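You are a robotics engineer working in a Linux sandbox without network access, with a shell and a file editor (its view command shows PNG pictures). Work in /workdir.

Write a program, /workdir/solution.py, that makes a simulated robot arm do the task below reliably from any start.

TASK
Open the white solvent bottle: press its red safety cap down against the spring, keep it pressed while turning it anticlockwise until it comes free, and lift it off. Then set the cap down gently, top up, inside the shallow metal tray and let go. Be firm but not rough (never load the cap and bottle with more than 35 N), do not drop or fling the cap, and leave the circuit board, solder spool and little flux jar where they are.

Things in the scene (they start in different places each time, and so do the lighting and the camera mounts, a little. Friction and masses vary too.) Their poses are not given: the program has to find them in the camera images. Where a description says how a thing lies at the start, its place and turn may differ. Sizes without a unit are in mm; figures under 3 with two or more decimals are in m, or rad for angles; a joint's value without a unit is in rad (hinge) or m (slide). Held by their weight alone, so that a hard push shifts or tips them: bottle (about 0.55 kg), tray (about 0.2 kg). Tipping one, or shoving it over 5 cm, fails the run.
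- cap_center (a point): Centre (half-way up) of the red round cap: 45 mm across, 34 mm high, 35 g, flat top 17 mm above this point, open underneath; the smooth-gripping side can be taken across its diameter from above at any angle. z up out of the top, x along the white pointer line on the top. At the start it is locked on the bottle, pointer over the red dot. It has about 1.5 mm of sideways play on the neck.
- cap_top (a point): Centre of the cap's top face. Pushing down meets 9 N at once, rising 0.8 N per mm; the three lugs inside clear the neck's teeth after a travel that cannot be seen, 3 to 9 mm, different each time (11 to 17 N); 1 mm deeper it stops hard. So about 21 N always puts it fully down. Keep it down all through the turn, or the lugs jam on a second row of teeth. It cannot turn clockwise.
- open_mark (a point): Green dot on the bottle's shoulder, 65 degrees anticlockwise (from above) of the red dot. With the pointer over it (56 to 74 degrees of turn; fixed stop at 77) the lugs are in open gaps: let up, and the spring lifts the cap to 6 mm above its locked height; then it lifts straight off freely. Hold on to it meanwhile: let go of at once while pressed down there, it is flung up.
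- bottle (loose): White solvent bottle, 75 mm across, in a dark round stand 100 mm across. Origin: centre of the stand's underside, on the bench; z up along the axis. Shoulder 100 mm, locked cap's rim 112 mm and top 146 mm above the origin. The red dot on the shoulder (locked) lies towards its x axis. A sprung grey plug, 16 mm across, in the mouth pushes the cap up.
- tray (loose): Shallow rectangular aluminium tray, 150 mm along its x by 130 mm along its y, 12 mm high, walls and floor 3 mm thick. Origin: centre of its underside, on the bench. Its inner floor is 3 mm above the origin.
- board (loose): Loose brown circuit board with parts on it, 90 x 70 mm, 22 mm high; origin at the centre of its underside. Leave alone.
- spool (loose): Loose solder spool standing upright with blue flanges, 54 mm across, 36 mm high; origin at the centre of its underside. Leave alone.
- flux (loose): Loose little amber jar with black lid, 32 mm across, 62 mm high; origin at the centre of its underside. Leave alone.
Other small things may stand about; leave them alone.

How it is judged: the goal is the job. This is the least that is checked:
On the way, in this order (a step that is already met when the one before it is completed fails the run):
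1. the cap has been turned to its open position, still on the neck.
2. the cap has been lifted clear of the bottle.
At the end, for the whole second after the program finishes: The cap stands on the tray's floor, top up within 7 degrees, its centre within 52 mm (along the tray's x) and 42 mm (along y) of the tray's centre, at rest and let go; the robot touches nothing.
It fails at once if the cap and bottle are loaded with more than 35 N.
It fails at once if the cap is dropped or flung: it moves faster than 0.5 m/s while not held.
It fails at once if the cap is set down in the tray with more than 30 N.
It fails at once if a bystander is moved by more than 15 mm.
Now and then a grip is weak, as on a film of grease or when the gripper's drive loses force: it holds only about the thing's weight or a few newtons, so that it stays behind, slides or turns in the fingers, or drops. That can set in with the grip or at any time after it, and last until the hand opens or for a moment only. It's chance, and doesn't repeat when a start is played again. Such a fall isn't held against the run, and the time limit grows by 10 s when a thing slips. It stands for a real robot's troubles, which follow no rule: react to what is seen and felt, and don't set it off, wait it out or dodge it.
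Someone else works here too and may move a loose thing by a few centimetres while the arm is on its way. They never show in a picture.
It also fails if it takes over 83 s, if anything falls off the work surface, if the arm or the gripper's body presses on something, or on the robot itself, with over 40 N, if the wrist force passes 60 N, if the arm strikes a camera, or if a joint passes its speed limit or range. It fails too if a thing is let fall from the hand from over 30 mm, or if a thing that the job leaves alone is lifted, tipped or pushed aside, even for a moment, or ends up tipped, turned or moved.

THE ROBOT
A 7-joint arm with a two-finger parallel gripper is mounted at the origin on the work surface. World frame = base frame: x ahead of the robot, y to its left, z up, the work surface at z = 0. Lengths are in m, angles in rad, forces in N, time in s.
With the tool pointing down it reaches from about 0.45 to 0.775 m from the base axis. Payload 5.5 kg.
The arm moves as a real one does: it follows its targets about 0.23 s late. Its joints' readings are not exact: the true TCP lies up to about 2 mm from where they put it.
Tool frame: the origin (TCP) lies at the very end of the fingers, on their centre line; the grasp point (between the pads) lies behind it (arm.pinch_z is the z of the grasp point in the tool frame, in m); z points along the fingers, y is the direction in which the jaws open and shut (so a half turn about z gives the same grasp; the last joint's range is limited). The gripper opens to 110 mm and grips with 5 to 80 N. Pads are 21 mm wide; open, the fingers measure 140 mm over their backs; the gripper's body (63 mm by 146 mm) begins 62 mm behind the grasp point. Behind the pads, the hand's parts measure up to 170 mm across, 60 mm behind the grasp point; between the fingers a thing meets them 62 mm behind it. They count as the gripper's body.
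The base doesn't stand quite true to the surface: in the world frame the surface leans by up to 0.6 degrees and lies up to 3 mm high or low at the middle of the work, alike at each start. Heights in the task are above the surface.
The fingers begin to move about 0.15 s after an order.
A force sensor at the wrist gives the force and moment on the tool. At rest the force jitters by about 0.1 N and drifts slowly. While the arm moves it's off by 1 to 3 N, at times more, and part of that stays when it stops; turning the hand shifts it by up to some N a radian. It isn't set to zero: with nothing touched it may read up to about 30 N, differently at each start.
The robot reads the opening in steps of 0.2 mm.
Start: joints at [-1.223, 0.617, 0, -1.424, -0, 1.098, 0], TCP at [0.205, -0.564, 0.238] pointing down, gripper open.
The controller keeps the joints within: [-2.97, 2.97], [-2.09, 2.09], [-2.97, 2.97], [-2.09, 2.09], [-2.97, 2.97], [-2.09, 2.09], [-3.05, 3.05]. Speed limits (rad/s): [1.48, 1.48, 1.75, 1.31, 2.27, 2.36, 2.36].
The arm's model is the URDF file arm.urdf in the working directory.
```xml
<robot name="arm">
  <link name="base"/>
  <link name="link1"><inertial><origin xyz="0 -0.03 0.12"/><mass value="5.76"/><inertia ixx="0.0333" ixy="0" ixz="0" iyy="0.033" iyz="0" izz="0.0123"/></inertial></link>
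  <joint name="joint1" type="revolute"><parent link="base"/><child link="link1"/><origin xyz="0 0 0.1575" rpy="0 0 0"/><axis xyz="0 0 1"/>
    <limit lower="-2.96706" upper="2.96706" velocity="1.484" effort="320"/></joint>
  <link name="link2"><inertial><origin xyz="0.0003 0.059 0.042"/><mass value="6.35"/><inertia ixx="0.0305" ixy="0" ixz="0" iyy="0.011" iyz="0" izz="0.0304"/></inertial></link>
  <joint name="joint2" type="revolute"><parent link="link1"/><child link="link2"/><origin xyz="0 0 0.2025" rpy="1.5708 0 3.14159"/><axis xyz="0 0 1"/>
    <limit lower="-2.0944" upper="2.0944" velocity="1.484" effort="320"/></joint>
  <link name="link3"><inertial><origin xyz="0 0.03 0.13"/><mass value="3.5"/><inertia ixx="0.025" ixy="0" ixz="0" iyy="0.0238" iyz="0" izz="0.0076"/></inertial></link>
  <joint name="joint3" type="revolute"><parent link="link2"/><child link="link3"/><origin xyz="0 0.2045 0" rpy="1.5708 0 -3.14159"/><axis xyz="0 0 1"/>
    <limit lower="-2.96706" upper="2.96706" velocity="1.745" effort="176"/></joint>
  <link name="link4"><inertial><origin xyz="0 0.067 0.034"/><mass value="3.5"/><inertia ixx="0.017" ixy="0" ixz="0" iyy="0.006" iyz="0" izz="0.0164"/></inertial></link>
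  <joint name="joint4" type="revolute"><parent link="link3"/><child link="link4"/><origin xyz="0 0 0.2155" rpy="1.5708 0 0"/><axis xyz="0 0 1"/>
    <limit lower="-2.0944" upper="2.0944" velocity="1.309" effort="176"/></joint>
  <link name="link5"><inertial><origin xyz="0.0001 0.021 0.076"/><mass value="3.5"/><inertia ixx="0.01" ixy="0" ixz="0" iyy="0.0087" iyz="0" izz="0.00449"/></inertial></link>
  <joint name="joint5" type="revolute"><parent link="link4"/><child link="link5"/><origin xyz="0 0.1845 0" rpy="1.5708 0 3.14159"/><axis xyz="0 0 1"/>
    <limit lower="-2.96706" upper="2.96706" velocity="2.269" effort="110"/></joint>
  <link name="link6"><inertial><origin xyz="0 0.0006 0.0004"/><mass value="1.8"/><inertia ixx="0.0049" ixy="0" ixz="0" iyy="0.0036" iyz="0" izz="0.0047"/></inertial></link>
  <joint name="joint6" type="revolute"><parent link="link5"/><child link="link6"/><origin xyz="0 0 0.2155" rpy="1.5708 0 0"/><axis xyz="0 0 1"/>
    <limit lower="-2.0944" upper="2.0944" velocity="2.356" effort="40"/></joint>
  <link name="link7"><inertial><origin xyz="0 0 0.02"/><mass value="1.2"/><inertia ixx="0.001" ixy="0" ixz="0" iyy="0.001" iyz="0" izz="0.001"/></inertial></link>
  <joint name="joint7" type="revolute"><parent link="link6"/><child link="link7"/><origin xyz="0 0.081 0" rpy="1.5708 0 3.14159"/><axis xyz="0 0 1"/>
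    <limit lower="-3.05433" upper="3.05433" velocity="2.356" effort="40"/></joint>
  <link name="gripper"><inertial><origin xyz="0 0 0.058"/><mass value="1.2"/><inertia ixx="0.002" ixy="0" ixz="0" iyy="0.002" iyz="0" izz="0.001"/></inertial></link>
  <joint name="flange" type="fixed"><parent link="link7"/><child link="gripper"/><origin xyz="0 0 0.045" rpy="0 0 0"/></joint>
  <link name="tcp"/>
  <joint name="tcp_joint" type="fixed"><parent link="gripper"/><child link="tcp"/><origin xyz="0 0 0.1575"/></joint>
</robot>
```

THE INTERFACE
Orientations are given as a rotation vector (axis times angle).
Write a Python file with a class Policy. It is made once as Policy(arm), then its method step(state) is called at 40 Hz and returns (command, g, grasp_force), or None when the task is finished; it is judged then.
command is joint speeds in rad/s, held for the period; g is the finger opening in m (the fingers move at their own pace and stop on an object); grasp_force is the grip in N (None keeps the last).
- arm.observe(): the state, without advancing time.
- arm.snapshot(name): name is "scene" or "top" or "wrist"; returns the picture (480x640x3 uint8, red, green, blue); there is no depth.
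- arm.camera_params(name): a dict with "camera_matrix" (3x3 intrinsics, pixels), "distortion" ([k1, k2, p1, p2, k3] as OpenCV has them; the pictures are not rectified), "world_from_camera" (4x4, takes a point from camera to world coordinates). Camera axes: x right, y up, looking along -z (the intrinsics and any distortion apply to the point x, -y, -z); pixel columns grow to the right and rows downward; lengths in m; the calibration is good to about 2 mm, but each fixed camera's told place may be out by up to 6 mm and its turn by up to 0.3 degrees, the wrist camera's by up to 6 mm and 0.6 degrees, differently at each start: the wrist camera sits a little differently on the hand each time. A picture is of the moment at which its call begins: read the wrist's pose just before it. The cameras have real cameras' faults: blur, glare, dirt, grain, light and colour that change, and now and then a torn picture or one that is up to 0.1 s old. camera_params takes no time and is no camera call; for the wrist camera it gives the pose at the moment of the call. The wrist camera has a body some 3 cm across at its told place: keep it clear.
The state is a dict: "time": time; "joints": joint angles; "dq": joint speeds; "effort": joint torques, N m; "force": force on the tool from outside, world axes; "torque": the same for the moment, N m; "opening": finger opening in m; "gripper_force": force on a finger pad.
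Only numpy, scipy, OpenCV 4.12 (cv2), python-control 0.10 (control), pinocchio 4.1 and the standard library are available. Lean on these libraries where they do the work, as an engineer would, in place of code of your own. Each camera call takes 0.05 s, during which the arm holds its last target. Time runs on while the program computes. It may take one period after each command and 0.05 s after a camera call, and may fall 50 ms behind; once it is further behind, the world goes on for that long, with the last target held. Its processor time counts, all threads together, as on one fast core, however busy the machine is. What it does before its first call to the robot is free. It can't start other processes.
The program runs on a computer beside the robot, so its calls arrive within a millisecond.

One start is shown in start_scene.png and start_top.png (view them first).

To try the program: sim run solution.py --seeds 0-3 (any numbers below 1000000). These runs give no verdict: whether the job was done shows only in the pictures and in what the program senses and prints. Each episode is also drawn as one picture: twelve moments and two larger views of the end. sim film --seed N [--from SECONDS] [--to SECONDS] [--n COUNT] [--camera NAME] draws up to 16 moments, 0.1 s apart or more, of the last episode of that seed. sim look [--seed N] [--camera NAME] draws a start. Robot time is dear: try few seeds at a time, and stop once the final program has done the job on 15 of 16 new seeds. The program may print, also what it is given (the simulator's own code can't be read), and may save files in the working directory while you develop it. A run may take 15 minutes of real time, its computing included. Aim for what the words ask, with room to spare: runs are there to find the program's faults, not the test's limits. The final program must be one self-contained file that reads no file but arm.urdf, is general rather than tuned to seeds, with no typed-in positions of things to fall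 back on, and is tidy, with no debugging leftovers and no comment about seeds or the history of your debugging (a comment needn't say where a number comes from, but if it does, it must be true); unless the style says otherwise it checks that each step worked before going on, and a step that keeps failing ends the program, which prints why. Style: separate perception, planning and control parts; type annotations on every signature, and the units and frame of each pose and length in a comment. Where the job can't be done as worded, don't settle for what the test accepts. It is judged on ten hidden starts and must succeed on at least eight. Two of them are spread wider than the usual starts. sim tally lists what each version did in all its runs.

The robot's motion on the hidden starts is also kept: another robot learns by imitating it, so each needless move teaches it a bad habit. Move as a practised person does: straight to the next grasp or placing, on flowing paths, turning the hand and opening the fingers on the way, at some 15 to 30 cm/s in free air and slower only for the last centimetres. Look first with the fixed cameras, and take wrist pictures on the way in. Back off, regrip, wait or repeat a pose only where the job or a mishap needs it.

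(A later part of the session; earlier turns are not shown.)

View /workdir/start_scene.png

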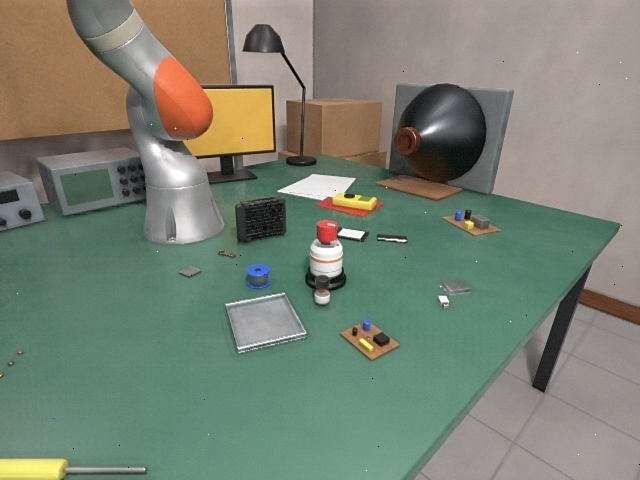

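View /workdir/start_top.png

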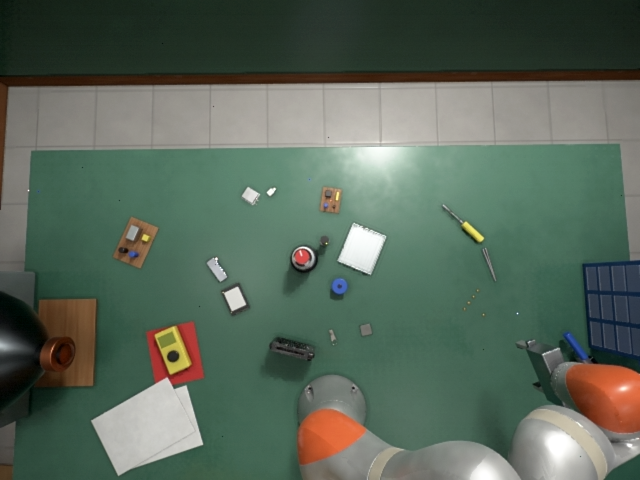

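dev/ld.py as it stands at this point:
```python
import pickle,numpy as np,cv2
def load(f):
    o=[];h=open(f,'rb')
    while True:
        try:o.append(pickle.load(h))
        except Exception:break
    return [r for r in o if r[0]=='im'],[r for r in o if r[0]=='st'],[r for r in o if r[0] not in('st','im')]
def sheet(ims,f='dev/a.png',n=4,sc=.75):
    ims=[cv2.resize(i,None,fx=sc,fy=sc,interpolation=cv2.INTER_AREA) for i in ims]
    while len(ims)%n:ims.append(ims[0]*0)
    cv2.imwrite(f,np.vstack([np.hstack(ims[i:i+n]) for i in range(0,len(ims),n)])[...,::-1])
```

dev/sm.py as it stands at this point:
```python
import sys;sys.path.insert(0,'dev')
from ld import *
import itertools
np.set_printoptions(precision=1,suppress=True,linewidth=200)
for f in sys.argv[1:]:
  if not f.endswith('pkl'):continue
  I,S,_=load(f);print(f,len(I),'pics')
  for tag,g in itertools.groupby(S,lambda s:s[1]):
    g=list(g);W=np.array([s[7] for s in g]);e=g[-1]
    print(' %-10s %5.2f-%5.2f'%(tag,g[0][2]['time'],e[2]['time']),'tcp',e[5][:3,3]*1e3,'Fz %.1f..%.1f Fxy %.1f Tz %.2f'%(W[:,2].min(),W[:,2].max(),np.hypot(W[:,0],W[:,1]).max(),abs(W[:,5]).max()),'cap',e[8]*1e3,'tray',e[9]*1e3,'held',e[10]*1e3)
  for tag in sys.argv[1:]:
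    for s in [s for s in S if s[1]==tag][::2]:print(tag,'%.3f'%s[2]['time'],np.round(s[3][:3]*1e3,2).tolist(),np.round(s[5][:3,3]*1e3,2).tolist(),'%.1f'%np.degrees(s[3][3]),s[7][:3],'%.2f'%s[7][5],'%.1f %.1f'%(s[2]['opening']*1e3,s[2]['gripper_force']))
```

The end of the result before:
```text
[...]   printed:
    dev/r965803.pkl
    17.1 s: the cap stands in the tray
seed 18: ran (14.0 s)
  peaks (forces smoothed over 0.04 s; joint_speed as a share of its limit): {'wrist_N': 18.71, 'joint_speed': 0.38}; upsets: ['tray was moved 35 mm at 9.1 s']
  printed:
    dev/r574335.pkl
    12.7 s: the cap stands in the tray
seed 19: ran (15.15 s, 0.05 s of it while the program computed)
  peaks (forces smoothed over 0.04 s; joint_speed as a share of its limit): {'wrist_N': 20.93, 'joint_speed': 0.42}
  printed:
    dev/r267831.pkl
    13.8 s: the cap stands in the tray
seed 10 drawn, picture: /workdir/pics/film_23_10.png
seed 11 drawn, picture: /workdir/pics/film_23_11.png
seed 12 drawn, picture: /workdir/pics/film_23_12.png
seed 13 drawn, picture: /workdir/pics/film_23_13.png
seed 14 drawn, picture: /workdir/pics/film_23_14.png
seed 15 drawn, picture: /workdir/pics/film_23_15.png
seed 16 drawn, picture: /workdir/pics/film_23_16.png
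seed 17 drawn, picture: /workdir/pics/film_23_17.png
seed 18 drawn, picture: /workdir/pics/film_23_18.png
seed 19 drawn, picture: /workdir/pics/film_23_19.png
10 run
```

```bash
cd /workdir; R="94857 847003 740691 503472 342239 414324 997717 965803 574335 267831"; python3 dev/ev.py $R | grep -vE "eff7" | cut -c1-260; python3 -c "
import sys;sys.path.insert(0,'dev')
from ld import *
o=[]
for r in '$R'.split():
  I,S,_=load(f'dev/r{r}.pkl');o+=[I[-1][5],[i for i in I if i[2]=='reach_cap'][-1][5]]
sheet(o,n=6,sc=.5)"
```

View /workdir/dev/a.png

```text
94857 [array([-4.4, -2.3, -3.4]), array([-4.3, -2.5, -3.1]), array([-4.2, -2.8, -3.3])]
 survey [538. 238. 135.] 0.9071817398071289
 reach - [ 1.6  3.8 -3.8]0.96 [ 1.3  1.7 -2.2]0.95 [ 0.8  0.9 -1.7]0.78 [ 0.5  0.1 -1.3]0.87 [ 0.3 -0.2 -1. ]0.83 [ 0.4 -0.2 -0.3]0.84 [ 0.1 -0.  -0.2]0.86 [ 0.2 -0.   0.3]0.84 [0.2 0.  0.3]0.91
 held -0.0/0.92/-117 <dot 66.8> 0.1/0.98/-118 <dot None> 0.1/0.96/-118 0.1/0.96/-118 0.3/0.96/-118 0.3/0.92/-118 0.3/0.96/-118 0.3/0.96/-118 0.3/0.96/-118 0.3/0.94/-118 0.3/0.96/-118 0.2/0.96/-118 0.3/1.00/-118 0.4/0.96/-118 0.4/1.00/-118 0.5/1.00/-118 0.6/0.9
 tray w[6.2 4.9]0.21 s[-6.4  3. ]0.86 w[-0.6 -5.6]0.34 s[-6.4  3. ]0.85 w[8.5 5.8]0.35 s[-6.4  3. ]0.83 w[ 1.7 -4.7]0.43 w[-2.3 -0.9]0.59 w[-2.3 -0.9]0.61
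 Fz [13.5 13.4 13.5 17.2 19.3 20.6 19.1 16.9 16.4 15.9 15.4 15.3 14.3 13.8 13.5 13.7 13.1 13.4 13.2 13.8 13.8]
 end [-1.2 -1.3  0. ] [-0.2 -0.2 -2.4] 0.9210526315789473 True
847003 [array([-5.4,  1.5, -2.5]), array([-5.4,  1.4, -2.3]), array([-5.4,  1.3, -2.3])]
 survey [498. 126. 135.] 0.8653770089149475
 reach - [ 1.5  3.2 -3.3]0.95 [ 1.3  1.6 -1.8]0.91 [ 0.9  0.5 -0.8]0.91 [ 0.3  0.2 -1.4]0.88 [ 0.1 -0.1 -0.9]0.86 [ 0.  -0.  -0.6]0.88 [-0.   0.  -0.3]0.91 [ 0.1 -0.1  0.2]0.95 [ 0.1 -0.   0.3]0.93
 held -0.0/0.91/-150 <dot 66.4> -0.5/0.92/-151 <dot None> -0.6/0.91/-150 -0.4/0.94/-150 -0.4/0.98/-150 0.1/0.91/-150 0.0/0.96/-150 0.0/0.98/-150 -0.1/0.92/-150 -0.2/0.98/-150 -0.2/0.98/-150 -0.0/0.98/-150 0.1/0.98/-150 0.2/0.98/-151 0.1/0.98/-150
 tray w[0. 0.]0.61 w[3.2 1.5]0.58 w[3.2 1.5]0.58 w[3.2 1.5]0.61 w[1.7 4.7]0.62
 Fz [14.5 14.7 14.6 18.4 21.2 22.5 20.8 19.  17.9 17.4 16.8 16.4 15.4 15.4 15.1 14.9 14.4 14.6 14.4 14.6 14.5]
 end [-2.6 -3.4  0. ] [-0.1 -0.4 -2.3] 0.9078947368421053 True
740691 [array([2.3, 0.6, 2.3]), array([2.4, 0.4, 2.3]), array([2.3, 0.4, 2.6])]
 survey [ 574. -138.  135.] 0.8234713673591614
 reach - [ 4.   1.8 -2.6]1.00 [ 2.6  1.5 -3. ]0.97 [ 1.2  0.  -0.9]1.00 [ 0.7 -0.3 -0.5]0.97 [ 0.3 -0.3 -0.5]0.93 [ 0.1 -0.1 -0.2]0.93 [ 0. -0.  0.]0.88 [-0.1  0.1  0. ]0.91
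 held 0.3/0.92/-72 <dot 69.3> -0.1/0.92/-72 <dot 4.3> -0.1/0.94/-72 -0.1/0.90/-72 -0.1/0.96/-72 -0.0/0.94/-72 0.1/0.96/-72 0.2/0.96/-72 -0.0/0.98/-72 -0.1/0.98/-72 -0.1/0.98/-72 -0.2/0.98/-72 -0.1/0.98/-72 -0.2/0.96/-72 -0.3/0.96/-72 -0.2/0.98/-72 -0.2/0.98/-7
 tray w[-7.   2.6]0.67 w[-7.   2.6]0.67 w[-6.2  4.9]0.61 w[-7.   2.6]0.60 w[-7.   2.6]0.56
 Fz [16.5 16.3 16.6 18.9 20.8 21.6 19.7 17.7 17.3 17.  17.4 17.4 16.8 16.4 16.4 16.6 16.5 16.5 16.6 16.5 16.3]
 end [-4.4 -2.1  0. ] [ 0.3 -0.2 -1.8] 0.9342105263157895 True
503472 [array([-1.5,  3.1,  2.5]), array([-1.5,  3. ,  2.8]), array([-1.6,  3. ,  2.7])]
 survey [526. -82. 135.] 0.7932074666023254
 reach [ -0.9 -30.9  16. ]0.60 [ 2.7  2.7 -2.9]0.79 [ 1.7  2.2 -3.3]0.91 [ 0.7  0.8 -1.8]0.85 [ 0.2  0.3 -1.5]0.89 [ 0.4 -0.2 -0.3]0.89 [ 0.3 -0.2  0. ]0.91 [ 0.1 -0.   0. ]0.93 [ 0.1 -0.1  0.2]0.88 [ 0.1 -0.   0.2]0.91
 held -0.1/0.94/-47 <dot 67.9> 0.1/0.92/-47 <dot 1.5> 0.1/0.96/-47 0.1/0.94/-47 0.2/0.96/-47 0.2/0.96/-47 0.3/0.94/-47 0.3/0.92/-47 0.2/0.96/-47 0.2/1.00/-47 -0.2/1.00/-47 -0.1/1.00/-46 0.1/1.00/-46 0.1/1.00/-47
 tray w[3.4 0.9]0.45 w[ 2.2 -1.3]0.54 w[0. 0.]0.72 w[1.2 2.2]0.88 w[2.5 4.3]0.70 w[1.2 2.2]0.66 w[1.2 2.2]0.63
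 Fz [17.1 16.9 16.6 19.7 21.9 23.  21.2 19.1 18.6 18.5 18.2 18.  17.4 17.  17.  16.8 16.5 16.4 16.7 16.7 16.8]
 end [-2.8 -1.4  0. ] [-0.1 -0.3 -2.4] 0.9605263157894737 True
342239 [array([-3.7,  2.2,  0.6]), array([-3.3,  2.3,  0.9]), array([-2.,  2., -0.])]
 survey [ 666. -110.  135.] 0.7808079719543457
 reach [-17.3 -20.9  -0.1]0.20 [ 3.4  1.3 -0.1]0.92 [ 2.3  0.9 -0.5]0.93 [ 1.5  0.5 -0.8]0.91 [ 0.9  0.1 -0.5]0.99 [ 0.7 -0.1 -0.2]1.00 [ 0.5 -0.2  0.1]0.97 [ 0.3 -0.2  0.2]0.97 [ 0.2 -0.2  0.4]0.91 [ 0.1 -0.2  0.3]0.88
 held 0.0/0.94/171 <dot None> 0.2/0.94/170 <dot None> 0.2/0.94/170 0.3/0.96/170 0.3/0.94/171 0.3/0.94/170 0.3/0.94/170 0.2/0.96/170 0.1/0.98/171 -0.2/1.00/170 -0.1/0.98/170 -0.2/0.94/170 -0.3/0.92/170 0.0/0.94/170 0.0/0.96/170 0.2/0.96/170
 tray w[ 1.3 -4.8]0.60 w[ 5.4 -1.6]0.88 w[ 5.5 -1.1]0.69 w[ 5.4 -1.6]0.60 w[ 6.1 -3.5]0.56
 Fz [11.6 11.9 11.9 14.9 16.5 17.2 15.7 13.9 13.4 13.2 13.  13.  12.4 12.3 11.5 11.7 11.6 11.1 11.8 11.8 11.7]
 end [-1.5 -0.7  0. ] [-0.1  0.1 -2.2] 0.9473684210526315 True
414324 [array([ 2.3, -4.1,  2. ]), array([ 2.1, -3. ,  2.5]), array([ 3. , -4.7,  1.6])]
 survey [510. 182. 135.] 0.915024995803833
 reach - [ 2.7  2.9 -0.5]0.96 [ 1.6  3.1 -2.8]0.94 [ 1.2  1.1 -1.1]0.96 [ 0.8  0.3 -0.9]0.96 [ 0.5  0.1 -0.8]0.89 [ 0.5 -0.  -0.2]0.95 [ 0.3 -0.  -0. ]0.92 [-0. -0. -0.]0.93 [-0.   0.   0.1]0.89
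 held 0.1/0.96/-151 <dot 66.7> -0.4/0.92/-150 <dot None> -0.4/0.92/-150 -0.3/0.94/-150 -0.3/0.92/-150 -0.3/0.94/-150 -0.2/0.94/-150 -0.3/0.94/-150 -0.3/0.88/-149 -0.4/0.96/-150 -0.3/0.96/-149 -0.2/0.98/-149 -0.3/0.94/-149 -0.2/0.96/-149 -0.1/0.94/-149 -0.2/0.9
 tray w[ 2.1 17.6]0.36 s[-2.5  0.4]0.91 w[0.4 2.5]0.41 s[-2.5  0.4]0.91 w[0.9 4.9]0.39 s[-2.5  0.4]0.91 w[0.4 2.5]0.53 w[0.4 2.5]0.57 w[0.4 2.5]0.56
 Fz [15.6 15.8 15.8 18.9 21.  22.3 20.5 18.5 18.  17.6 17.  17.2 16.6 16.4 16.1 15.6 15.4 16.  16.4 16.  15.8]
 end [-4.8 -2.4  0. ] [ 0.   0.3 -1.7] 0.9078947368421053 True
997717 [array([-0.9, -0.1,  0.8]), array([-1.1, -0.1,  1.2]), array([-1.1, -0.1,  1.1])]
 survey [ 614. -186.  135.] 0.7482025027275085
 reach - [ 4.5 -0.7 -1.4]1.00 [ 3.4 -0.1 -2.6]0.99 [ 1.9 -1.3 -0.5]0.94 [ 1.2 -1.  -1. ]0.89 [ 1.  -1.1 -0.4]0.95 [ 0.5 -0.6 -0.4]0.89 [ 0.2 -0.3 -0.1]0.92 [ 0.1 -0.1  0.1]0.91 [-0.1  0.1  0.1]0.91
 held -0.2/0.96/-6 <dot 66.4> -0.7/0.94/-6 <dot 1.7> -0.7/0.92/-6 -0.6/0.94/-6 -0.6/0.92/-6 -0.5/0.92/-6 -0.5/0.94/-6 -0.5/0.96/-6 -0.7/0.98/-6 -0.8/0.96/-6 -0.7/0.96/-6 -0.7/0.98/-6 -0.8/0.96/-6 -0.8/0.98/-6 -0.9/0.94/-6 -0.8/0.94/-6 -0.7/0.94/-6 -0.8/0.94/-6
 tray w[-0.9  2.3]0.72 w[-2.6  7. ]0.78 w[-1.7  4.7]0.65 w[-1.7  4.7]0.58 w[-4.1  3.8]0.54
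 Fz [13.5 13.4 13.7 16.1 18.1 18.8 17.3 15.3 14.9 14.8 14.4 14.4 14.  13.7 13.2 13.7 13.9 13.5 13.8 13.9 13.9]
 end [-2.5 -0.8  0. ] [ 1.4  0.2 -1.1] 0.9342105263157895 True
965803 [array([ 2.8, -0.1,  3.1]), array([ 2.9, -0.5,  3.3]), array([ 2.9, -0.8,  3.2])]
 survey [546. 266. 135.] 0.8949377536773682
 reach - [ 1.5  3.3 -3.1]0.92 [ 1.1  1.8 -1.5]0.89 [ 1.   0.6 -0.4]0.82 [ 0.   0.3 -1.6]0.86 [ 0.2  0.  -0.8]0.92 [ 0.  -0.  -0.5]0.95 [ 0.1  0.  -0. ]0.99 [0.1 0.  0.2]0.99 [0.1 0.  0.3]0.99
 held -0.1/1.00/-43 <dot 67.2> 0.1/0.96/-43 <dot 1.5> 0.1/0.98/-43 0.2/0.96/-43 0.2/0.96/-43 0.2/0.96/-43 0.4/0.94/-43 0.4/0.94/-43 0.3/0.96/-43 0.2/0.98/-43 0.1/0.98/-43 0.1/0.98/-43 0.5/0.98/-44 0.4/1.00/-44 0.4/1.00/-44 0.4/0.96/-43 0.3/0.96/-43 0.5/0.98/-4
 tray s[5.  0.4]0.84 w[17.4  1.5]0.15 s[5.  0.4]0.82 w[14.9  1.3]0.22 s[5.  0.4]0.84 w[2.1 5.2]0.40 s[2.5 0.2]0.85 w[ 2.7 -2.3]0.57 w[ 2.7 -2.3]0.60
 Fz [15.6 16.  16.4 19.7 21.  21.8 19.9 17.9 17.4 17.5 17.1 17.1 17.1 16.5 16.2 16.1 16.3 15.6 15.4 16.2 16. ]
 end [-2.2 -4.3 -0. ] [-0.1 -0.4  4.1] 0.9736842105263158 True
574335 [array([-4. ,  2.3,  3.6]), array([-3.9,  2.1,  3.7]), array([-4.1,  2.3,  3.7])]
 survey [574. -78. 135.] 0.881837785243988
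 reach - [ 2.7  2.5 -3.5]0.97 [ 1.7  1.7 -2.9]0.89 [ 1.   0.6 -1.7]0.86 [ 0.3 -0.2 -1. ]0.89 [ 0.4 -0.4 -0.2]0.92 [ 0.2 -0.2 -0.1]0.91 [ 0.1 -0.  -0.1]0.93 [ 0.1 -0.1  0.2]0.93 [-0.1 -0.   0.2]0.89
 held -0.0/0.94/-109 <dot 65.3> -0.1/0.96/-112 <dot None> -0.2/0.94/-112 -0.1/0.96/-112 -0.1/0.96/-112 0.1/0.96/-111 0.1/0.94/-111 -0.1/0.98/-111 0.0/0.96/-111 -0.3/0.92/-111 -0.6/0.92/-111 -0.7/1.00/-110 -0.6/0.98/-110 -0.4/1.00/-110 -0.5/0.98/-110
 tray w[-31.3 -15.3]0.59 w[0. 0.]0.58 w[0. 0.]0.61 w[0. 0.]0.63 w[0. 0.]0.59 w[0. 0.]0.57
 Fz [12.  12.1 12.2 15.8 18.2 19.8 18.4 16.2 15.5 15.2 14.9 14.1 13.1 12.7 12.2 12.1 12.5 12.2 11.8 12.6 12.6]
 end [-3.6 -3.2  0. ] [-0.2 -0.4 -2.3] 0.8552631578947368 True
267831 [array([-2.4,  0.1, -0.4]), array([-2.4,  0.1, -0.4]), array([-1.5, -1.8, -0.8])]
 survey [ 442. -234.  135.] 0.8354160189628601
 reach [-0.1 -1.3 -0.1]0.49 [ 1.7  3.  -5.1]0.71 [ 0.5  1.5 -3.6]1.00 [ 0.   0.7 -2.6]0.98 [-0.  -0.1 -1.2]0.96 [-0.  -0.3 -0.7]0.91 [-0.  -0.1 -0.3]0.93 [0. 0. 0.]0.99 [0.  0.1 0. ]0.99
 held 0.2/0.96/-99 <dot 67.0> 0.2/0.96/-99 <dot None> 0.2/0.92/-99 0.1/0.96/-99 0.3/0.94/-99 0.3/0.96/-99 0.3/0.94/-99 0.2/0.96/-99 -0.1/0.96/-99 -0.3/1.00/-99 -0.2/1.00/-99 -0.2/1.00/-99 -0.2/0.98/-99 -0.3/0.98/-99 -0.3/1.00/-99 -0.2/1.00/-99 -0.3/0.98/-99 -0
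 tray w[-2.7  2.3]0.54 w[0. 0.]0.90 w[2.1 5.2]0.72 w[0. 5.]0.58 w[2.5 7.5]0.58
 Fz [13.9 14.  14.1 17.6 20.9 22.6 21.1 18.7 17.9 17.5 17.2 16.8 15.7 15.5 15.  14.9 14.5 14.  13.9 13.9 13.8]
 end [-5.2 -0.3  0. ] [ 0.2 -0.2 -1.4] 0.9605263157894737 True
```

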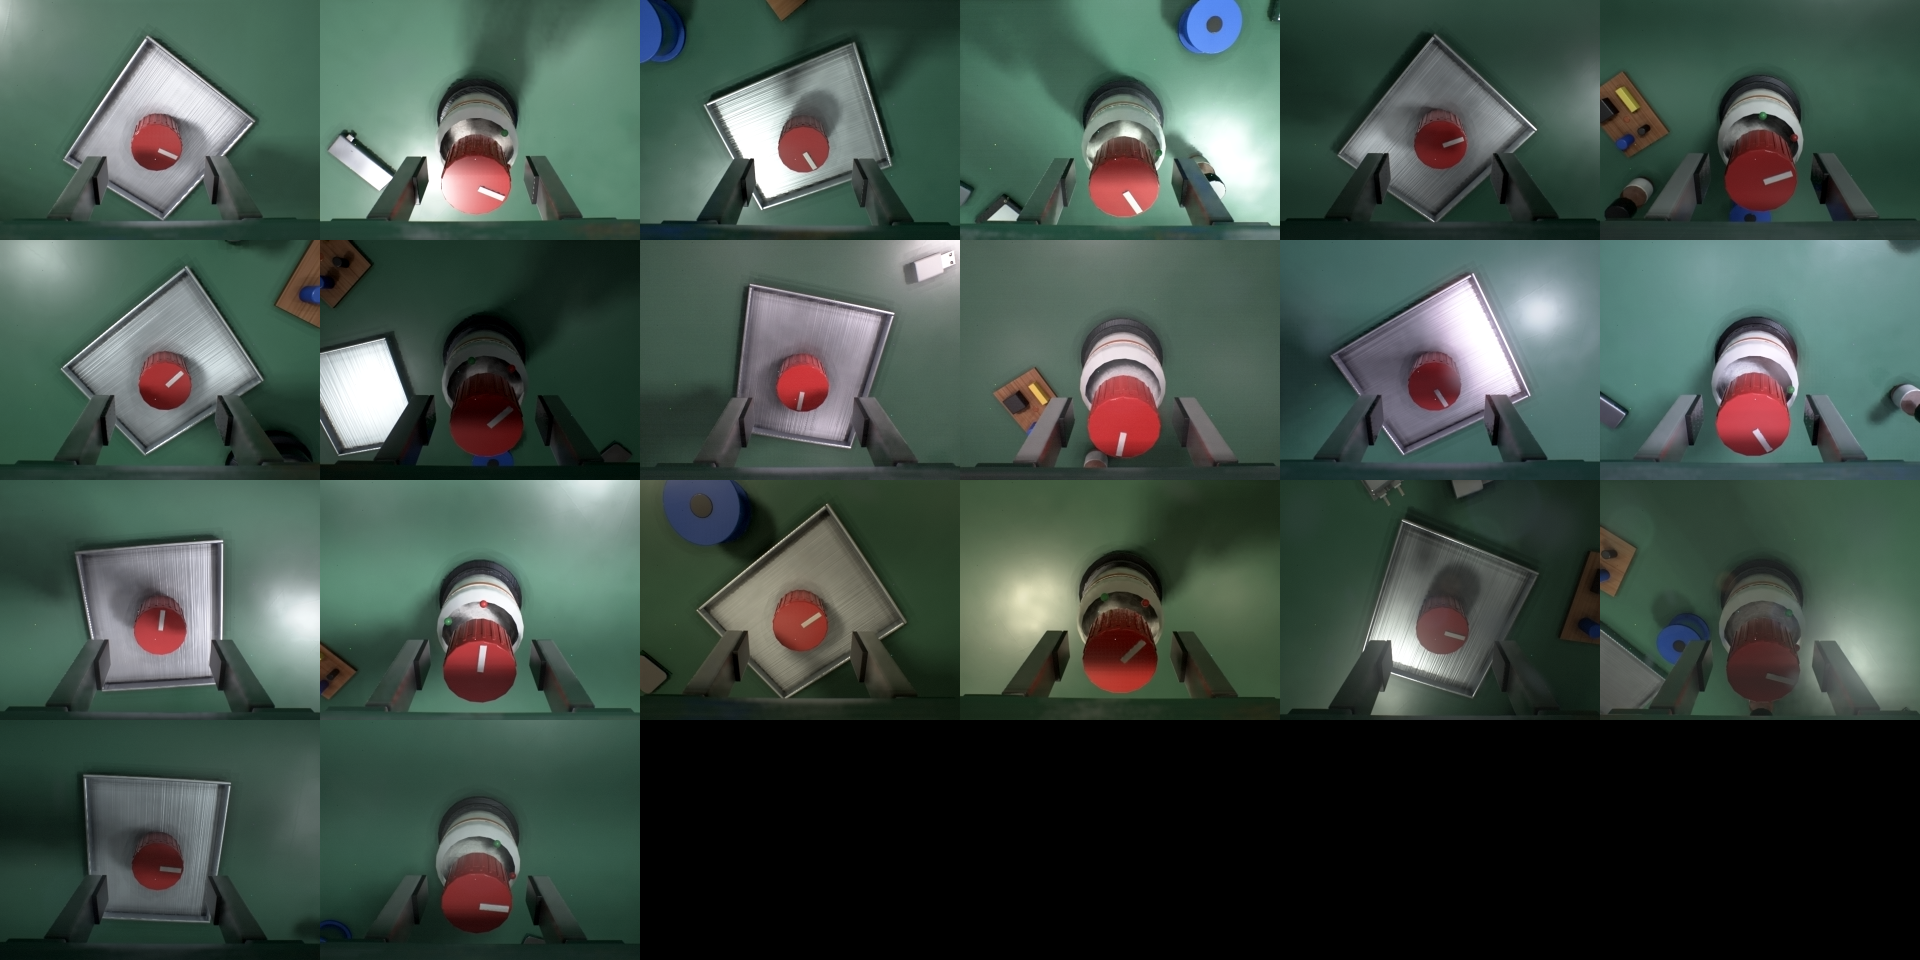

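```bash
cd /workdir; python3 dev/sm.py dev/r965803.pkl set_down release | cut -c1-170| awk 'NR<11 || NR%2==0'; python3 dev/sm.py dev/r503472.pkl; sed -n '/^# Control/,$p' solution.py
```

```text
dev/r965803.pkl 38 pics
 reach_cap   0.00- 4.83 tcp [546.2 264.7 124.3] Fz -6.4..-3.0 Fxy 16.3 Tz 0.46 cap [546.3 264.7 129. ] tray [ 455.7 -151. ] held [0. 0. 0.]
 grip_cap    4.90- 5.30 tcp [546.3 264.7 122.8] Fz -0.1..1.5 Fxy 0.7 Tz 0.02 cap [546.3 264.7 129. ] tray [ 455.7 -151. ] held [0. 0. 0.]
 press       5.33- 8.35 tcp [546.2 264.7 113.6] Fz 1.6..21.0 Fxy 3.4 Tz 0.02 cap [546.3 264.7 129. ] tray [ 455.7 -151. ] held [-0.  -0.  -6.2]
 turn        8.38-10.10 tcp [546.4 264.8 113.7] Fz 15.4..21.8 Fxy 3.9 Tz 0.09 cap [546.3 264.7 129. ] tray [ 455.7 -151. ] held [-0.  -0.  -6.2]
 lift_cap   10.12-11.30 tcp [545.9 264.6 148.7] Fz -2.2..18.5 Fxy 2.1 Tz 0.04 cap [546.3 264.7 129. ] tray [ 455.7 -151. ] held [-0.  -0.  -6.2]
 carry      11.32-13.75 tcp [ 456.6 -148.2   40.5] Fz -2.0..2.0 Fxy 4.3 Tz 0.03 cap [546.3 264.7 129. ] tray [ 455.7 -151. ] held [-0.  -0.  -6.2]
 set_down   13.78-15.95 tcp [ 455.7 -150.9    8.6] Fz -1.9..1.1 Fxy 0.8 Tz 0.03 cap [546.3 264.7 129. ] tray [ 455.7 -151. ] held [-0.  -0.  -6.2]
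 release    15.97-16.18 tcp [ 455.7 -151.     8.1] Fz 0.2..11.2 Fxy 2.3 Tz 0.04 cap [ 455.7 -150.9   14.6] tray [ 455.7 -151. ] held [-0.  -0.  -6.2]
 rise_to    16.20-17.10 tcp [ 455.8 -151.    64.6] Fz -1.5..1.1 Fxy 0.9 Tz 0.04 cap [ 455.7 -150.9   14.6] tray [ 455.7 -151. ] held [-0.  -0.  -6.2]
set_down 13.825 [455.71, -150.95, 21.73] [456.23, -149.4, 34.13] 58.3 [-0.5 -0.4 -1.1] 0.03 45.2 6.0
set_down 13.925 [455.71, -150.95, 21.03] [455.92, -150.24, 28.01] 58.3 [ 0.2 -0.5 -0.8] 0.03 45.2 6.0
set_down 14.025 [455.71, -150.95, 20.33] [455.79, -150.62, 24.47] 58.3 [-0.  -0.3 -0.4] 0.02 44.7 6.0
set_down 14.125 [455.71, -150.95, 19.63] [455.73, -150.8, 22.43] 58.3 [ 0.1 -0.4 -0.5] 0.03 44.7 6.0
set_down 14.225 [455.71, -150.95, 18.93] [455.72, -150.88, 21.12] 58.3 [-0.2 -0.2 -0.1] 0.03 44.7 6.0
set_down 14.325 [455.71, -150.95, 18.23] [455.71, -150.91, 20.14] 58.3 [-0.1 -0.4 -0.4] 0.03 44.7 6.0
set_down 14.425 [455.71, -150.95, 17.53] [455.7, -150.93, 19.32] 58.3 [-0.3 -0.1 -0.4] 0.03 44.7 6.0
set_down 14.525 [455.71, -150.95, 16.83] [455.7, -150.93, 18.57] 58.3 [ 0.1 -0.4 -0.2] 0.02 44.7 6.0
set_down 14.625 [455.71, -150.95, 16.13] [455.7, -150.95, 17.85] 58.3 [ 0.4 -0.4 -0.2] 0.02 44.7 6.0
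set_down 14.725 [455.71, -150.95, 15.43] [455.7, -150.94, 17.14] 58.3 [-0.1  0.   0. ] 0.02 44.7 6.0
set_down 14.825 [455.71, -150.95, 14.73] [455.71, -150.95, 16.45] 58.3 [-0.2 -0.3  0.7] 0.02 44.7 6.0
set_down 14.925 [455.71, -150.95, 14.03] [455.7, -150.94, 15.74] 58.3 [-0.2 -0.1  0.6] 0.02 44.7 6.0
set_down 15.025 [455.71, -150.95, 13.33] [455.71, -150.94, 15.04] 58.3 [-0.2 -0.2  0.7] 0.03 44.7 6.0
set_down 15.125 [455.71, -150.95, 12.63] [455.71, -150.95, 14.34] 58.3 [ 0.  -0.2  0.6] 0.02 44.7 6.0
set_down 15.225 [455.71, -150.95, 11.93] [455.71, -150.94, 13.64] 58.3 [-0.1 -0.1  0.8] 0.02 44.7 6.0
set_down 15.325 [455.71, -150.95, 11.23] [455.71, -150.94, 12.94] 58.3 [-0.1 -0.1  0.4] 0.02 44.7 6.0
set_down 15.425 [455.71, -150.95, 10.53] [455.71, -150.94, 12.25] 58.3 [ 0.1 -0.2  0.7] 0.02 44.7 6.0
set_down 15.525 [455.71, -150.95, 9.83] [455.7, -150.93, 11.54] 58.3 [-0.2 -0.2  0.4] 0.03 44.7 6.0
set_down 15.625 [455.71, -150.95, 9.13] [455.71, -150.95, 10.85] 58.3 [-0.1 -0.1  0.6] 0.03 44.7 6.0
set_down 15.725 [455.71, -150.95, 8.43] [455.7, -150.94, 10.14] 58.3 [-0.2 -0.4  0.8] 0.03 44.7 6.0
set_down 15.825 [455.71, -150.95, 7.73] [455.7, -150.94, 9.44] 58.3 [ 0.1 -0.3  0.7] 0.03 44.7 6.0
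set_down 15.925 [455.71, -150.95, 7.03] [455.7, -150.95, 8.74] 58.3 [-0.2  0.1  0.3] 0.03 44.5 6.0
release 16.025 [455.71, -150.95, 8.39] [455.74, -150.95, 8.14] 58.3 [-2.   0.1 10.4] 0.04 44.5 6.0
release 16.125 [455.71, -150.95, 8.39] [455.73, -150.94, 8.11] 58.3 [-1.8  0.6  8.6] 0.03 44.5 6.0
dev/r503472.pkl 30 pics
 reach_cap   0.00- 3.67 tcp [518.5 -80.2 124.4] Fz 5.2..8.5 Fxy 26.4 Tz 0.50 cap [518.3 -80.2 129.3] tray [601.3 109.5] held [0. 0. 0.]
 grip_cap    3.75- 4.12 tcp [518.4 -80.2 123.2] Fz -0.2..1.3 Fxy 0.4 Tz 0.03 cap [518.3 -80.2 129.3] tray [601.3 109.5] held [0. 0. 0.]
 press       4.15- 7.62 tcp [518.3 -80.2 113. ] Fz 1.2..21.9 Fxy 3.0 Tz 0.02 cap [518.3 -80.2 129.3] tray [601.3 109.5] held [ 0.1 -0.  -6.1]
 turn        7.65- 9.38 tcp [518.5 -80.2 113. ] Fz 16.2..23.0 Fxy 3.2 Tz 0.22 cap [518.3 -80.2 129.3] tray [601.3 109.5] held [ 0.1 -0.  -6.1]
 lift_cap    9.40-10.57 tcp [518.1 -80.2 146.5] Fz -2.4..18.9 Fxy 2.8 Tz 0.19 cap [518.3 -80.2 129.3] tray [601.3 109.5] held [ 0.1 -0.  -6.1]
 carry      10.60-12.20 tcp [578.3  79.   41.5] Fz -2.4..3.5 Fxy 3.1 Tz 0.20 cap [518.3 -80.2 129.3] tray [578.2  79.6] held [ 0.1 -0.  -6.1]
 set_down   12.22-13.68 tcp [578.2  79.5  14.2] Fz -1.3..1.0 Fxy 0.8 Tz 0.20 cap [518.3 -80.2 129.3] tray [578.2  79.6] held [ 0.1 -0.  -6.1]
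 release    13.70-13.90 tcp [578.2  79.5  13.8] Fz -0.2..11.6 Fxy 2.6 Tz 0.21 cap [578.1  79.5  20.1] tray [578.2  79.6] held [ 0.1 -0.  -6.1]
 rise_to    13.93-14.82 tcp [578.3  79.6  70.3] Fz -1.9..0.6 Fxy 1.5 Tz 0.20 cap [578.1  79.5  20.1] tray [578.2  79.6] held [ 0.1 -0.  -6.1]
# Control
# ======================================================================================================

PERIOD = 0.025          # s
ARM_LAG = 0.23          # s
TRAVEL_SPEED = 0.28     # m/s
PICTURE_INTERVAL = 0.2  # s
FIRM_GRIP = 45.0        # N
HARD_GRIP = 75.0        # N
LIGHT_GRIP = 6.0        # N; the cap gives way in the fingers before it is pressed hard on the tray
PRESS_LIMIT = 21.0      # N; always puts the cap fully down
MAX_GRASPS = 6

Steps = Generator[None, None, Any]      # a skill: yields once per control period


class Mishap(Exception):
    """A step did not work, and a new grasp may put it right."""


class Stuck(Mishap):
    """The cap caught on the neck, and may have turned the bottle."""


class Failure(Exception):
    """The job cannot be finished."""


class Hand:
    """Turns smooth tool motions into joint speeds, and keeps the latest readings."""

    def __init__(self, kinematics: Kinematics, state: dict) -> None:
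        self.kinematics = kinematics
        self.joint_target = state["joints"].copy()
        pose = kinematics.tool_pose(self.joint_target)
        self.target = pose[:3, 3].copy()    # m, world
        self.yaw = bearing(-pose[:3, 0])    # rad
        self.velocity = np.zeros(3)         # m/s, world
        self.yaw_rate = 0.0                 # rad/s
        self.opening, self.grip = FULL_OPENING, FIRM_GRIP    # as ordered (m, N)
        self.time = state["time"]
        self.wrenches: deque[Array] = deque(maxlen=14)       # N and N m, world axes, oldest first
        self.zero = np.zeros(6)
        self.read(state)

    def read(self, state: dict) -> None:
        self.state = state
        self.dt = float(np.clip(state["time"] - self.time, PERIOD, 4 * PERIOD))
        self.time = state["time"]
        self.pose = self.kinematics.tool_pose(state["joints"])    # 4x4, world from tool (m)
        self.position = self.pose[:3, 3]
        self.wrenches.append(np.r_[state["force"], state["torque"]])

    def tare(self) -> None:
        self.zero = np.mean(list(self.wrenches)[-5:], axis=0)

    @property
    def wrench(self) -> Array:
        """Force (N) and moment (N m) on the tool since the last tare, world axes."""
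        return self.wrenches[-1] - self.zero

    @property
    def jolt(self) -> Array:
        """Change of the wrench over the last quarter second; the sensor's drift hardly shows in it."""
        return self.wrenches[-1] - np.median(list(self.wrenches)[:8], axis=0)

    @property
    def yaw_lag(self) -> float:
        """Turn (rad) that the hand has yet to make to meet its target."""
        return wrap(self.yaw - bearing(-self.pose[:3, 0]))

    def drive(self, velocity: Array, yaw_rate: float = 0.0) -> None:
        """Move the target for one step at a velocity (m/s, world) and yaw rate (rad/s), easing into both."""
        change = velocity - self.velocity
        self.velocity += change * min(1.0, 0.9 * self.dt / (np.linalg.norm(change) + 1e-9))
        self.yaw_rate += float(np.clip(yaw_rate - self.yaw_rate, -4 * self.dt, 4 * self.dt))
        self.target += self.velocity * self.dt
        self.yaw += self.yaw_rate * self.dt

    def steer(self, goal: Array, yaw: float, climb_speed: float = 0.18) -> None:
        """One step towards a goal (m, world) and yaw (rad), rising or sinking at up to `climb_speed` (m/s)."""
        level = level_course(self.target, goal) * closing_speed(self.gap_to(goal), TRAVEL_SPEED, 0.5)
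        velocity = np.r_[level, closing_speed(goal[2] - self.target[2], climb_speed, 0.5)]
        velocity *= min(1.0, TRAVEL_SPEED / (np.linalg.norm(velocity) + 1e-9))
        self.drive(velocity, closing_speed(yaw - self.yaw, 1.1, 2.5))

    def gap_to(self, point: Array) -> float:
        """Level distance (m) from the target to a world point."""
        return float(np.linalg.norm(point[:2] - self.target[:2]))

    def halt(self) -> None:
        """Stop sinking, rising or turning at once: give up the motion that the lagging arm has yet to make."""
        self.target[2] = self.position[2]
        self.yaw -= self.yaw_lag
        self.velocity[2] = self.yaw_rate = 0.0

    def command(self) -> tuple[Array, float, float]:
        wanted = self.kinematics.solve(self.joint_target, self.target, tool_rotation(self.yaw))
        speeds = (wanted - self.joint_target) / PERIOD
        speeds /= max(1.0, np.max(np.abs(speeds) / (0.85 * self.kinematics.model.velocityLimit)))
        self.joint_target += speeds * PERIOD
        return speeds, self.opening, self.grip


class Cameras:
    """Takes pictures, and keeps the wrist camera's measured mount."""

    def __init__(self, arm: Any, kinematics: Kinematics) -> None:
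        self.arm, self.kinematics = arm, kinematics
        self.mounts: list[Array] = []   # 4x4, tool from camera (m)
        self.last_time = -np.inf

    def fixed(self, name: str) -> View:
        params = self.arm.camera_params(name)
        return View(self.arm.snapshot(name), params["camera_matrix"], params["distortion"],
                    params["world_from_camera"])

    def wrist(self, calibrated: bool = True) -> View:
        state = self.arm.observe()
        view = replace(self.fixed("wrist"), tool=self.kinematics.tool_pose(state["joints"]), opening=state["opening"])
        self.last_time = state["time"]
        if calibrated and self.mounts:
            shift = np.array([mount[:3, 3] for mount in self.mounts])
            view.pose = view.tool @ self.mounts[np.linalg.norm(shift[:, None] - shift, axis=2).sum(axis=1).argmin()]
        return view

    def calibrate(self) -> None:
        mount = measure_mount(self.wrist(calibrated=False))
        if mount is not None:
            self.mounts.append(mount)

    def due(self, time: float) -> bool:
        return time - self.last_time >= PICTURE_INTERVAL


class Job:
    """The steps of the job, and what is known about the things."""

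    def __init__(self, hand: Hand, cameras: Cameras) -> None:
        self.hand, self.cameras = hand, cameras
        self.cap = Cap(np.zeros(3), UP)
        self.tray = Tray(np.zeros(2), 0.0)
        self.neck = np.zeros(3)                     # m, world: centre of the cap when locked
        self.bench = 0.0                            # m, world z of the bench
        self.open_bearing: Optional[float] = None   # rad, world: where the pointer must point
        self.held = np.zeros(3)                     # m, tool frame: centre of the gripped cap
        self.on_bottle = True
        self.bottle_turned = False                  # if it may have, the dots are read again

    def run(self) -> Steps:
        self.survey()
        yaw = bearing(self.cap.centre) - OPEN_TURN / 2
        for _ in range(MAX_GRASPS):
            try:
                yield from self.reach_cap(yaw)
                yield from self.grip_cap()
                if self.on_bottle:
                    yield from self.unlock()
                yield from self.lift_cap()
                yield from self.carry()
                yield from self.set_down()
                yield from self.withdraw()
                return
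            except Mishap as mishap:
                print(f"{self.hand.time:.1f} s: {mishap}")
                self.bottle_turned |= isinstance(mishap, Stuck)
            yield from self.let_go()
            yield from self.find_cap_again()
            if not self.on_bottle and self.track_tray(holding=False) and self.cap_is_placed():
                return
            yaw = self.regrasp_yaw()
        raise Failure(f"the cap is not in the tray after {MAX_GRASPS} grasps")

    # ---- Looking ----

    def survey(self) -> None:
        """Find the cap and the tray with the fixed cameras."""
        for _ in range(4):
            views = [self.cameras.fixed("top"), self.cameras.fixed("scene")]
            centre = locate_cap(views, (CAP_LOCKED_Z + 0.006,))
            self.tray, score = find_tray(views, np.mean(WORK_AREA, axis=1), 0.46, np.radians(np.arange(0, 90, 5)), 0.004)
            if centre is not None and score > 0.35:
                self.cap = Cap(np.r_[centre[:2], CAP_LOCKED_Z], UP)
                self.neck = self.cap.centre
                return
        raise Failure("the fixed cameras do not show " + ("the cap" if centre is None else "the tray"))

    def sight_cap(self, view: View) -> Optional[Cap]:
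        """The cap in a wrist picture, if it is seen whole near where it is expected."""
        centre = spot_cap(view, self.cap.centre, 0.09)
        if centre is None:
            return None
        cap, matched = fit_cap(view, Cap(centre, self.cap.axis), np.array([0.01, 0.01, 0.003]))
        return cap if matched > 0.6 else None

    def inspect_cap(self) -> bool:
        """With the hand at rest: measure the cap's pose, lean included, if it shows its top near its last place."""
        for _ in range(3):
            view = self.cameras.wrist()
            centre = spot_cap(view, self.cap.centre, 0.05)
            if centre is None:
                continue
            cap, matched = fit_cap(view, Cap(centre, UP), np.full(3, 0.01))
            if matched < 0.85:
                cap, matched = max((cap, matched), fit_cap(view, cap, np.full(3, 0.01), 0.3), key=lambda fit: fit[1])
            if matched > 0.6 and cap.axis[2] > 0.85 and find_pointer(view, cap) is not None:
                self.cap = cap
                return True
        return False

    def sight_held_cap(self, view: View) -> Optional[Cap]:
        """The cap between the fingers; it may have slid along them."""
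        cap, matched = fit_cap(view, Cap(transform(view.tool, self.held), UP), np.array([0.0005, 0.0005, 0.025]))
        return cap if matched > 0.55 else None

    def watch_for_slide(self, view: View) -> Optional[Cap]:
        """If the held cap has slid in the fingers: note where it now is, grip harder and return it."""
        cap = self.sight_held_cap(view)
        if cap is None:
            return None
        along = transform(np.linalg.inv(view.tool), cap.centre)[2]
< truncated lines 266-302 >
... = self.hand, self.cameras
        sightings: deque[Array] = deque(maxlen=3)   # m, world
        if hand.gap_to(self.cap.centre) < 0.004:    # a regrasp, with the cap just seen between the fingers
            sightings.extend([self.cap.centre] * 2)
        close_looks = misses = 0
        deadline = hand.time + 14.0
        while hand.time < deadline:
            goal = self.cap.centre - UP * GRIP_DEPTH
            gap = float(np.linalg.norm(goal[:2] - hand.position[:2]))
            height = hand.position[2] - goal[2]
            if cameras.due(hand.time):
                if len(cameras.mounts) < 3 and hand.opening == FULL_OPENING:
                    cameras.calibrate()
                elif gap < 0.22:
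                    cap = self.sight_cap(cameras.wrist())
                    misses = misses + 1 if cap is None and gap < 0.03 else 0
                    if cap is not None:
                        sightings.append(cap.centre)
                        self.cap = Cap(np.median(sightings, axis=0), cap.axis)
                        close_looks += height < 0.03
            if gap < 0.12:
                hand.opening = APPROACH_OPENING
            if misses > 6:
                raise Mishap("the wrist camera does not show the cap")
            if height < 0.04 and hand.jolt[2] > 6.0:
                raise Mishap("a finger touched something on the way down")
            if close_looks >= 2 and gap < 0.0008 and abs(height) < 0.0012 and abs(hand.target[2] - goal[2]) < 0.001:
                return
            doubt = np.linalg.norm(sightings[-1][:2] - goal[:2]) if len(sightings) > 1 else 0.01
            aside = max(hand.gap_to(goal), gap / 2, doubt)
            floor = goal[2] + grasp_clearance(aside)
            if not self.on_bottle and (aside > 0.012 or abs(yaw - hand.yaw) > 0.1):
                floor = max(floor, self.bench + passing_height(hand.target, goal, self.neck))
            course = goal if hand.target[2] > floor - 0.02 or aside < 0.012 else hand.target
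            hand.steer(np.r_[course[:2], floor], yaw, 0.06 if hand.target[2] - goal[2] < 0.035 else 0.18)
            yield
        raise Mishap("the hand did not settle round the cap")

    def holds_cap(self) -> bool:
        return abs(self.hand.state["opening"] - 2 * CAP_RADIUS) < 0.004

    def grip_cap(self) -> Steps:
        hand = self.hand
        hand.opening, hand.grip = 0.034, FIRM_GRIP
        start = hand.time
        while hand.time - start < 0.4:
            if hand.time - start < 0.14:
                hand.tare()
            hand.drive(np.zeros(3))
            yield
        if not self.holds_cap():
            raise Mishap("the fingers did not close on the cap")
        self.held = transform(np.linalg.inv(hand.pose), self.cap.centre) * [1, 0, 1]
        if self.open_bearing is None:
            self.neck = self.cap.centre
            self.bench = self.neck[2] - CAP_LOCKED_Z

    # ---- Opening the bottle ----

    def yield_sideways(self) -> Array:
        """Level velocity (m/s, world) that eases the side load on the bottle."""
        force = self.hand.wrench[:2]
        return 0.0002 * unit(force) * np.clip(np.linalg.norm(force) - 1.5, 0.0, 8.0)

    def unlock(self) -> Steps:
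        """Press the cap down and turn it until its pointer is over the green dot."""
        fresh = self.open_bearing is None
        turn = self.turn_left_to_do()
        if turn is None:
            raise Mishap("the cap's pointer is not to be seen")
        if self.cap.centre[2] - self.neck[2] > CAP_OPEN_RISE / 2 and abs(turn) < np.radians(12):
            return
        force = yield from self.press(0.003 if fresh else 0.0)
        for _ in range(3):
            yield from self.turn(turn, force)
            turn = self.turn_left_to_do()
            if turn is None:
                raise Mishap("the cap's pointer is not to be seen after the turn")
            turn -= self.hand.yaw_lag
            if abs(turn) < np.radians(5):
                return
        raise Mishap("the cap does not follow the hand's turn")

    def press(self, free_travel: float) -> Steps:
        """Press to the hard stop, briskly for the first `free_travel` (m); returns the force (N) to keep up."""
        hand = self.hand
        start, peak = hand.position[2], 0.0
        while True:
            depth, force, rise = start - hand.position[2], hand.wrench[2], hand.jolt[2]
            peak = max(peak, force)
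            if force > PRESS_LIMIT or (force - rise > 8.0 and rise > 2.5 and depth > free_travel):
                break
            if depth > 0.0125 or force < peak - 4.0 or (depth > 0.0025 and force < 5.0):
                raise Mishap("the cap slid in the fingers while being pressed")
            brisk = start - hand.target[2] < free_travel
            speed = 0.009 if brisk else np.interp(force, [12.0, 17.0], [0.0029, 0.0020])
            hand.drive(np.r_[self.yield_sideways(), -speed])
            yield
        # The stop is stiff: brake with a raised target, then return to the one that holds the cap on the stop.
        on_stop = hand.target[2] - hand.velocity[2] * ARM_LAG
        hand.halt()
        yield
        yield
        hand.target[2] = on_stop
        return min(PRESS_LIMIT, max(force - rise, 11.0) + 4.0)

    def turn(self, angle: float, force: float) -> Steps:
        """Turn the cap through `angle` (rad, anticlockwise), keeping `force` (N) on it."""
        hand = self.hand
        goal = hand.yaw + angle
        while abs(goal - hand.yaw + hand.yaw_lag) > np.radians(2):
            if abs(hand.wrenches[-1][5] - hand.wrenches[-5][5]) > 0.2:
                raise Stuck("the cap jammed in the turn")
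            if hand.wrench[2] < force - 9.0:
                raise Mishap("the cap slid in the fingers in the turn")
            hand.drive(np.r_[self.yield_sideways(), 0.00003 * (hand.wrench[2] - force)],
                       closing_speed(goal - hand.yaw, 0.9, 2.5))
            yield

    # ---- Moving the cap to the tray ----

    def lowest_point(self, tool_z: float) -> float:
        """Height (m above the bench) of the held cap's rim, or the fingertips if lower, at world z `tool_z` (m)."""
        return tool_z - max(self.held[2] + CAP_HEIGHT / 2, 0.0) - self.bench

    def check_hold(self) -> None:
        if not self.holds_cap():
            raise Mishap("the cap slipped out of the fingers")

    def lift_cap(self) -> Steps:
        """Let the spring up and lift the cap straight clear, stopping if it stays behind or the bottle comes too."""
        hand = self.hand
        clear = NECK_TOP_Z + 0.008 if self.on_bottle else passing_height(hand.target, hand.target, self.neck) - 0.015
        resting = self.neck[2] + CAP_OPEN_RISE if self.on_bottle else self.cap.centre[2]
        while self.lowest_point(hand.target[2]) < clear:
            self.check_hold()
            rise = hand.position[2] - self.held[2] - resting
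            engaged = self.on_bottle and rise < -0.002
            if engaged and hand.wrench[2] < -3.5:
                raise Stuck("the cap is not free of the neck")
            if self.cameras.due(hand.time):
                slid = self.watch_for_slide(self.cameras.wrist())
                if slid is not None and slid.centre[2] < resting + 0.005:
                    raise Mishap("the cap slid in the fingers while being lifted")
            hand.drive(np.r_[self.yield_sideways() * engaged, 0.025 if engaged else 0.12])
            yield

    def carry(self) -> Steps:
        """Carry the cap to just above the tray's floor, following the tray if it is moved."""
        hand = self.hand
        yaw, tray_seen, deadline = hand.yaw, False, hand.time + 10.0
        while hand.time < deadline:
            self.check_hold()
            goal = np.r_[self.tray.centre, 0.0]
            gap = hand.gap_to(goal)
            if self.cameras.due(hand.time):
                view = self.cameras.wrist()
                self.watch_for_slide(view)
                if gap < 0.15:
                    tray_seen |= self.track_tray(True, view)
            yaw = choose_yaw(goal, yaw, lambda trial: bottle_penalty(goal, trial, self.neck))
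            aside = max(gap + 0.05 * abs(yaw - hand.yaw), 0.0 if tray_seen else 0.04)
            if aside < 0.003 and self.lowest_point(hand.target[2]) < HOVER_Z + 0.003:
                return
            passing = passing_height(hand.target, goal, self.neck, 0.085) - 0.005
            goal[2] = carry_height(aside, passing) - self.lowest_point(0.0)
            hand.steer(goal, yaw)
            yield
        raise Failure("the tray cannot be reached" if tray_seen else "the tray is not where it was")

    def set_down(self) -> Steps:
        """Lower the cap, lightly held, until the tray's floor is felt."""
        hand = self.hand
        hand.grip = LIGHT_GRIP
        while True:
            self.check_hold()
            above = self.lowest_point(hand.position[2]) - TRAY_FLOOR_Z
            if above < 0.012 and hand.jolt[2] > 2.5:
                hand.halt()
                return
            if above < -0.008:
                raise Mishap("the tray's floor was not felt")
            hand.drive(-UP * 0.007)
            yield

    def release(self) -> Steps:
        hand = self.hand
        hand.opening = APPROACH_OPENING
        deadline = hand.time + 1.0
        while hand.state["opening"] < 0.056 and hand.time < deadline:
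            hand.drive(np.zeros(3))
            yield

    def rise_to(self, height: float) -> Steps:
        """Straight up until the fingertips are at world z `height` (m)."""
        hand = self.hand
        goal = np.r_[hand.target[:2], height]
        while hand.position[2] < height - 0.003:
            hand.steer(goal, hand.yaw)
            yield

    def withdraw(self) -> Steps:
        """Let go, rise clear and check that the cap stands in the tray."""
        self.cap, self.on_bottle = Cap(transform(self.hand.pose, self.held), UP), False
        yield from self.release()
        yield from self.rise_to(self.hand.position[2] + 0.06)
        if not (self.inspect_cap() and self.cap_is_placed()):
            raise Mishap("the cap does not stand in the tray")

    def cap_is_placed(self) -> bool:
        height = self.cap.centre[2] - CAP_HEIGHT / 2 - TRAY_FLOOR_Z - self.bench
        return self.tray.contains(self.cap.centre, 0.030) and abs(height) < 0.012 and self.cap.axis[2] > 0.97

    # ---- After a mishap ----

    def let_go(self) -> Steps:
        """Stop, ease off the spring so that the cap is not flung, and open the fingers."""
        hand = self.hand
        hand.halt()
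        deadline = hand.time + 4.0
        while self.on_bottle and self.holds_cap() and abs(hand.wrench[2]) > 2.5 and hand.time < deadline:
            hand.drive(UP * np.clip(0.001 * hand.wrench[2], -0.004, 0.006))
            yield
        hand.halt()
        yield from self.release()

    def go_above(self, point: Array) -> Steps:
        """Bring the hand to rest over a world point (m), high enough to clear all things and to see round it."""
        hand = self.hand
        goal = np.r_[point[:2], self.bench + max(0.11, passing_height(hand.target, point, self.neck))]
        yaw = choose_yaw(goal, hand.yaw, lambda _: 0.0)
        deadline = hand.time + 6.0
        while np.linalg.norm(goal - hand.position) > 0.004:
            if hand.time > deadline:
                raise Failure("the cap lies out of reach")
            hand.steer(goal if hand.target[2] > goal[2] - 0.02 else np.r_[hand.target[:2], goal[2]], yaw)
            yield

    def find_cap_again(self) -> Steps:
        """Look for the cap on the neck, then on the bench below the hand, then with the fixed cameras."""
        hand = self.hand
        if self.on_bottle:
            self.cap = Cap(self.neck + UP * CAP_OPEN_RISE / 2, UP)
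            if hand.gap_to(self.neck) < 0.1 and self.inspect_cap() and self.cap.centre[2] > self.bench + DOT_Z:
                return
        if self.open_bearing is None:
            yield from self.rise_to(NECK_TOP_Z + 0.08)
            self.relocate_bottle()
            return
        self.on_bottle = False
        lying = self.bench + CAP_HEIGHT / 2
        for names in ((), ("top", "scene"), ("scene",), ("top",), ()):
            if names:
                centre = locate_cap([self.cameras.fixed(name) for name in names], (lying,))
            else:
                yield from self.go_above(hand.target)
                centre = spot_cap(self.cameras.wrist(), np.r_[hand.target[:2], lying], 0.3)
            if centre is not None:
                yield from self.go_above(centre)
                self.cap = Cap(centre, UP)
                if self.inspect_cap():
                    self.on_bottle = self.cap.centre[2] > self.bench + DOT_Z
                    return
                if spot_cap(self.cameras.wrist(), centre, 0.02) is not None:
                    raise Failure("the cap has fallen over, and does not lie top up")
        raise Failure("the cap is nowhere to be seen")

    def relocate_bottle(self) -> None:
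        """Find the unopened bottle again; the arm hides it from the top camera."""
        centre = spot_cap(self.cameras.wrist(), self.neck, 0.2)
        if centre is None:
            centre = locate_cap([self.cameras.fixed("scene")], (CAP_LOCKED_Z,))
        if centre is None:
            raise Failure("the cap is nowhere to be seen")
        self.cap, self.neck = Cap(centre, UP), centre

    def regrasp_yaw(self) -> float:
        """On the bottle: a yaw that leaves room to turn and, if stuck, shows the dots. Off it: one with free fingers."""
        centre = self.cap.centre
        if self.on_bottle:
            dots = self.open_bearing - OPEN_TURN / 2 if self.bottle_turned else None
            return choose_yaw(centre, self.hand.yaw, lambda yaw: turning_penalty(centre, yaw, dots))
        view = self.cameras.wrist()
        return choose_yaw(centre, self.hand.yaw,
                          lambda yaw: bottle_penalty(centre, yaw, self.neck) + 10 * clutter_at_fingers(view, centre, yaw))


class Policy:
    def __init__(self, arm: Any) -> None:
        self.arm = arm
        self.kinematics = Kinematics()
        self.hand: Optional[Hand] = None
        self.steps: Optional[Steps] = None
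        robust_step(np.eye(2), np.ones(2), np.zeros(2), 1.0)    # loads the solver before the clock runs

    def step(self, state: dict) -> Optional[tuple[Array, float, float]]:
        if self.hand is None:
            self.hand = Hand(self.kinematics, state)
            self.steps = Job(self.hand, Cameras(self.arm, self.kinematics)).run()
        self.hand.read(state)
        try:
            next(self.steps)
        except StopIteration:
            print(f"{state['time']:.1f} s: the cap stands in the tray")
            return None
        except Failure as failure:
            print(f"{state['time']:.1f} s: giving up: {failure}")
            return None
        return self.hand.command()
```

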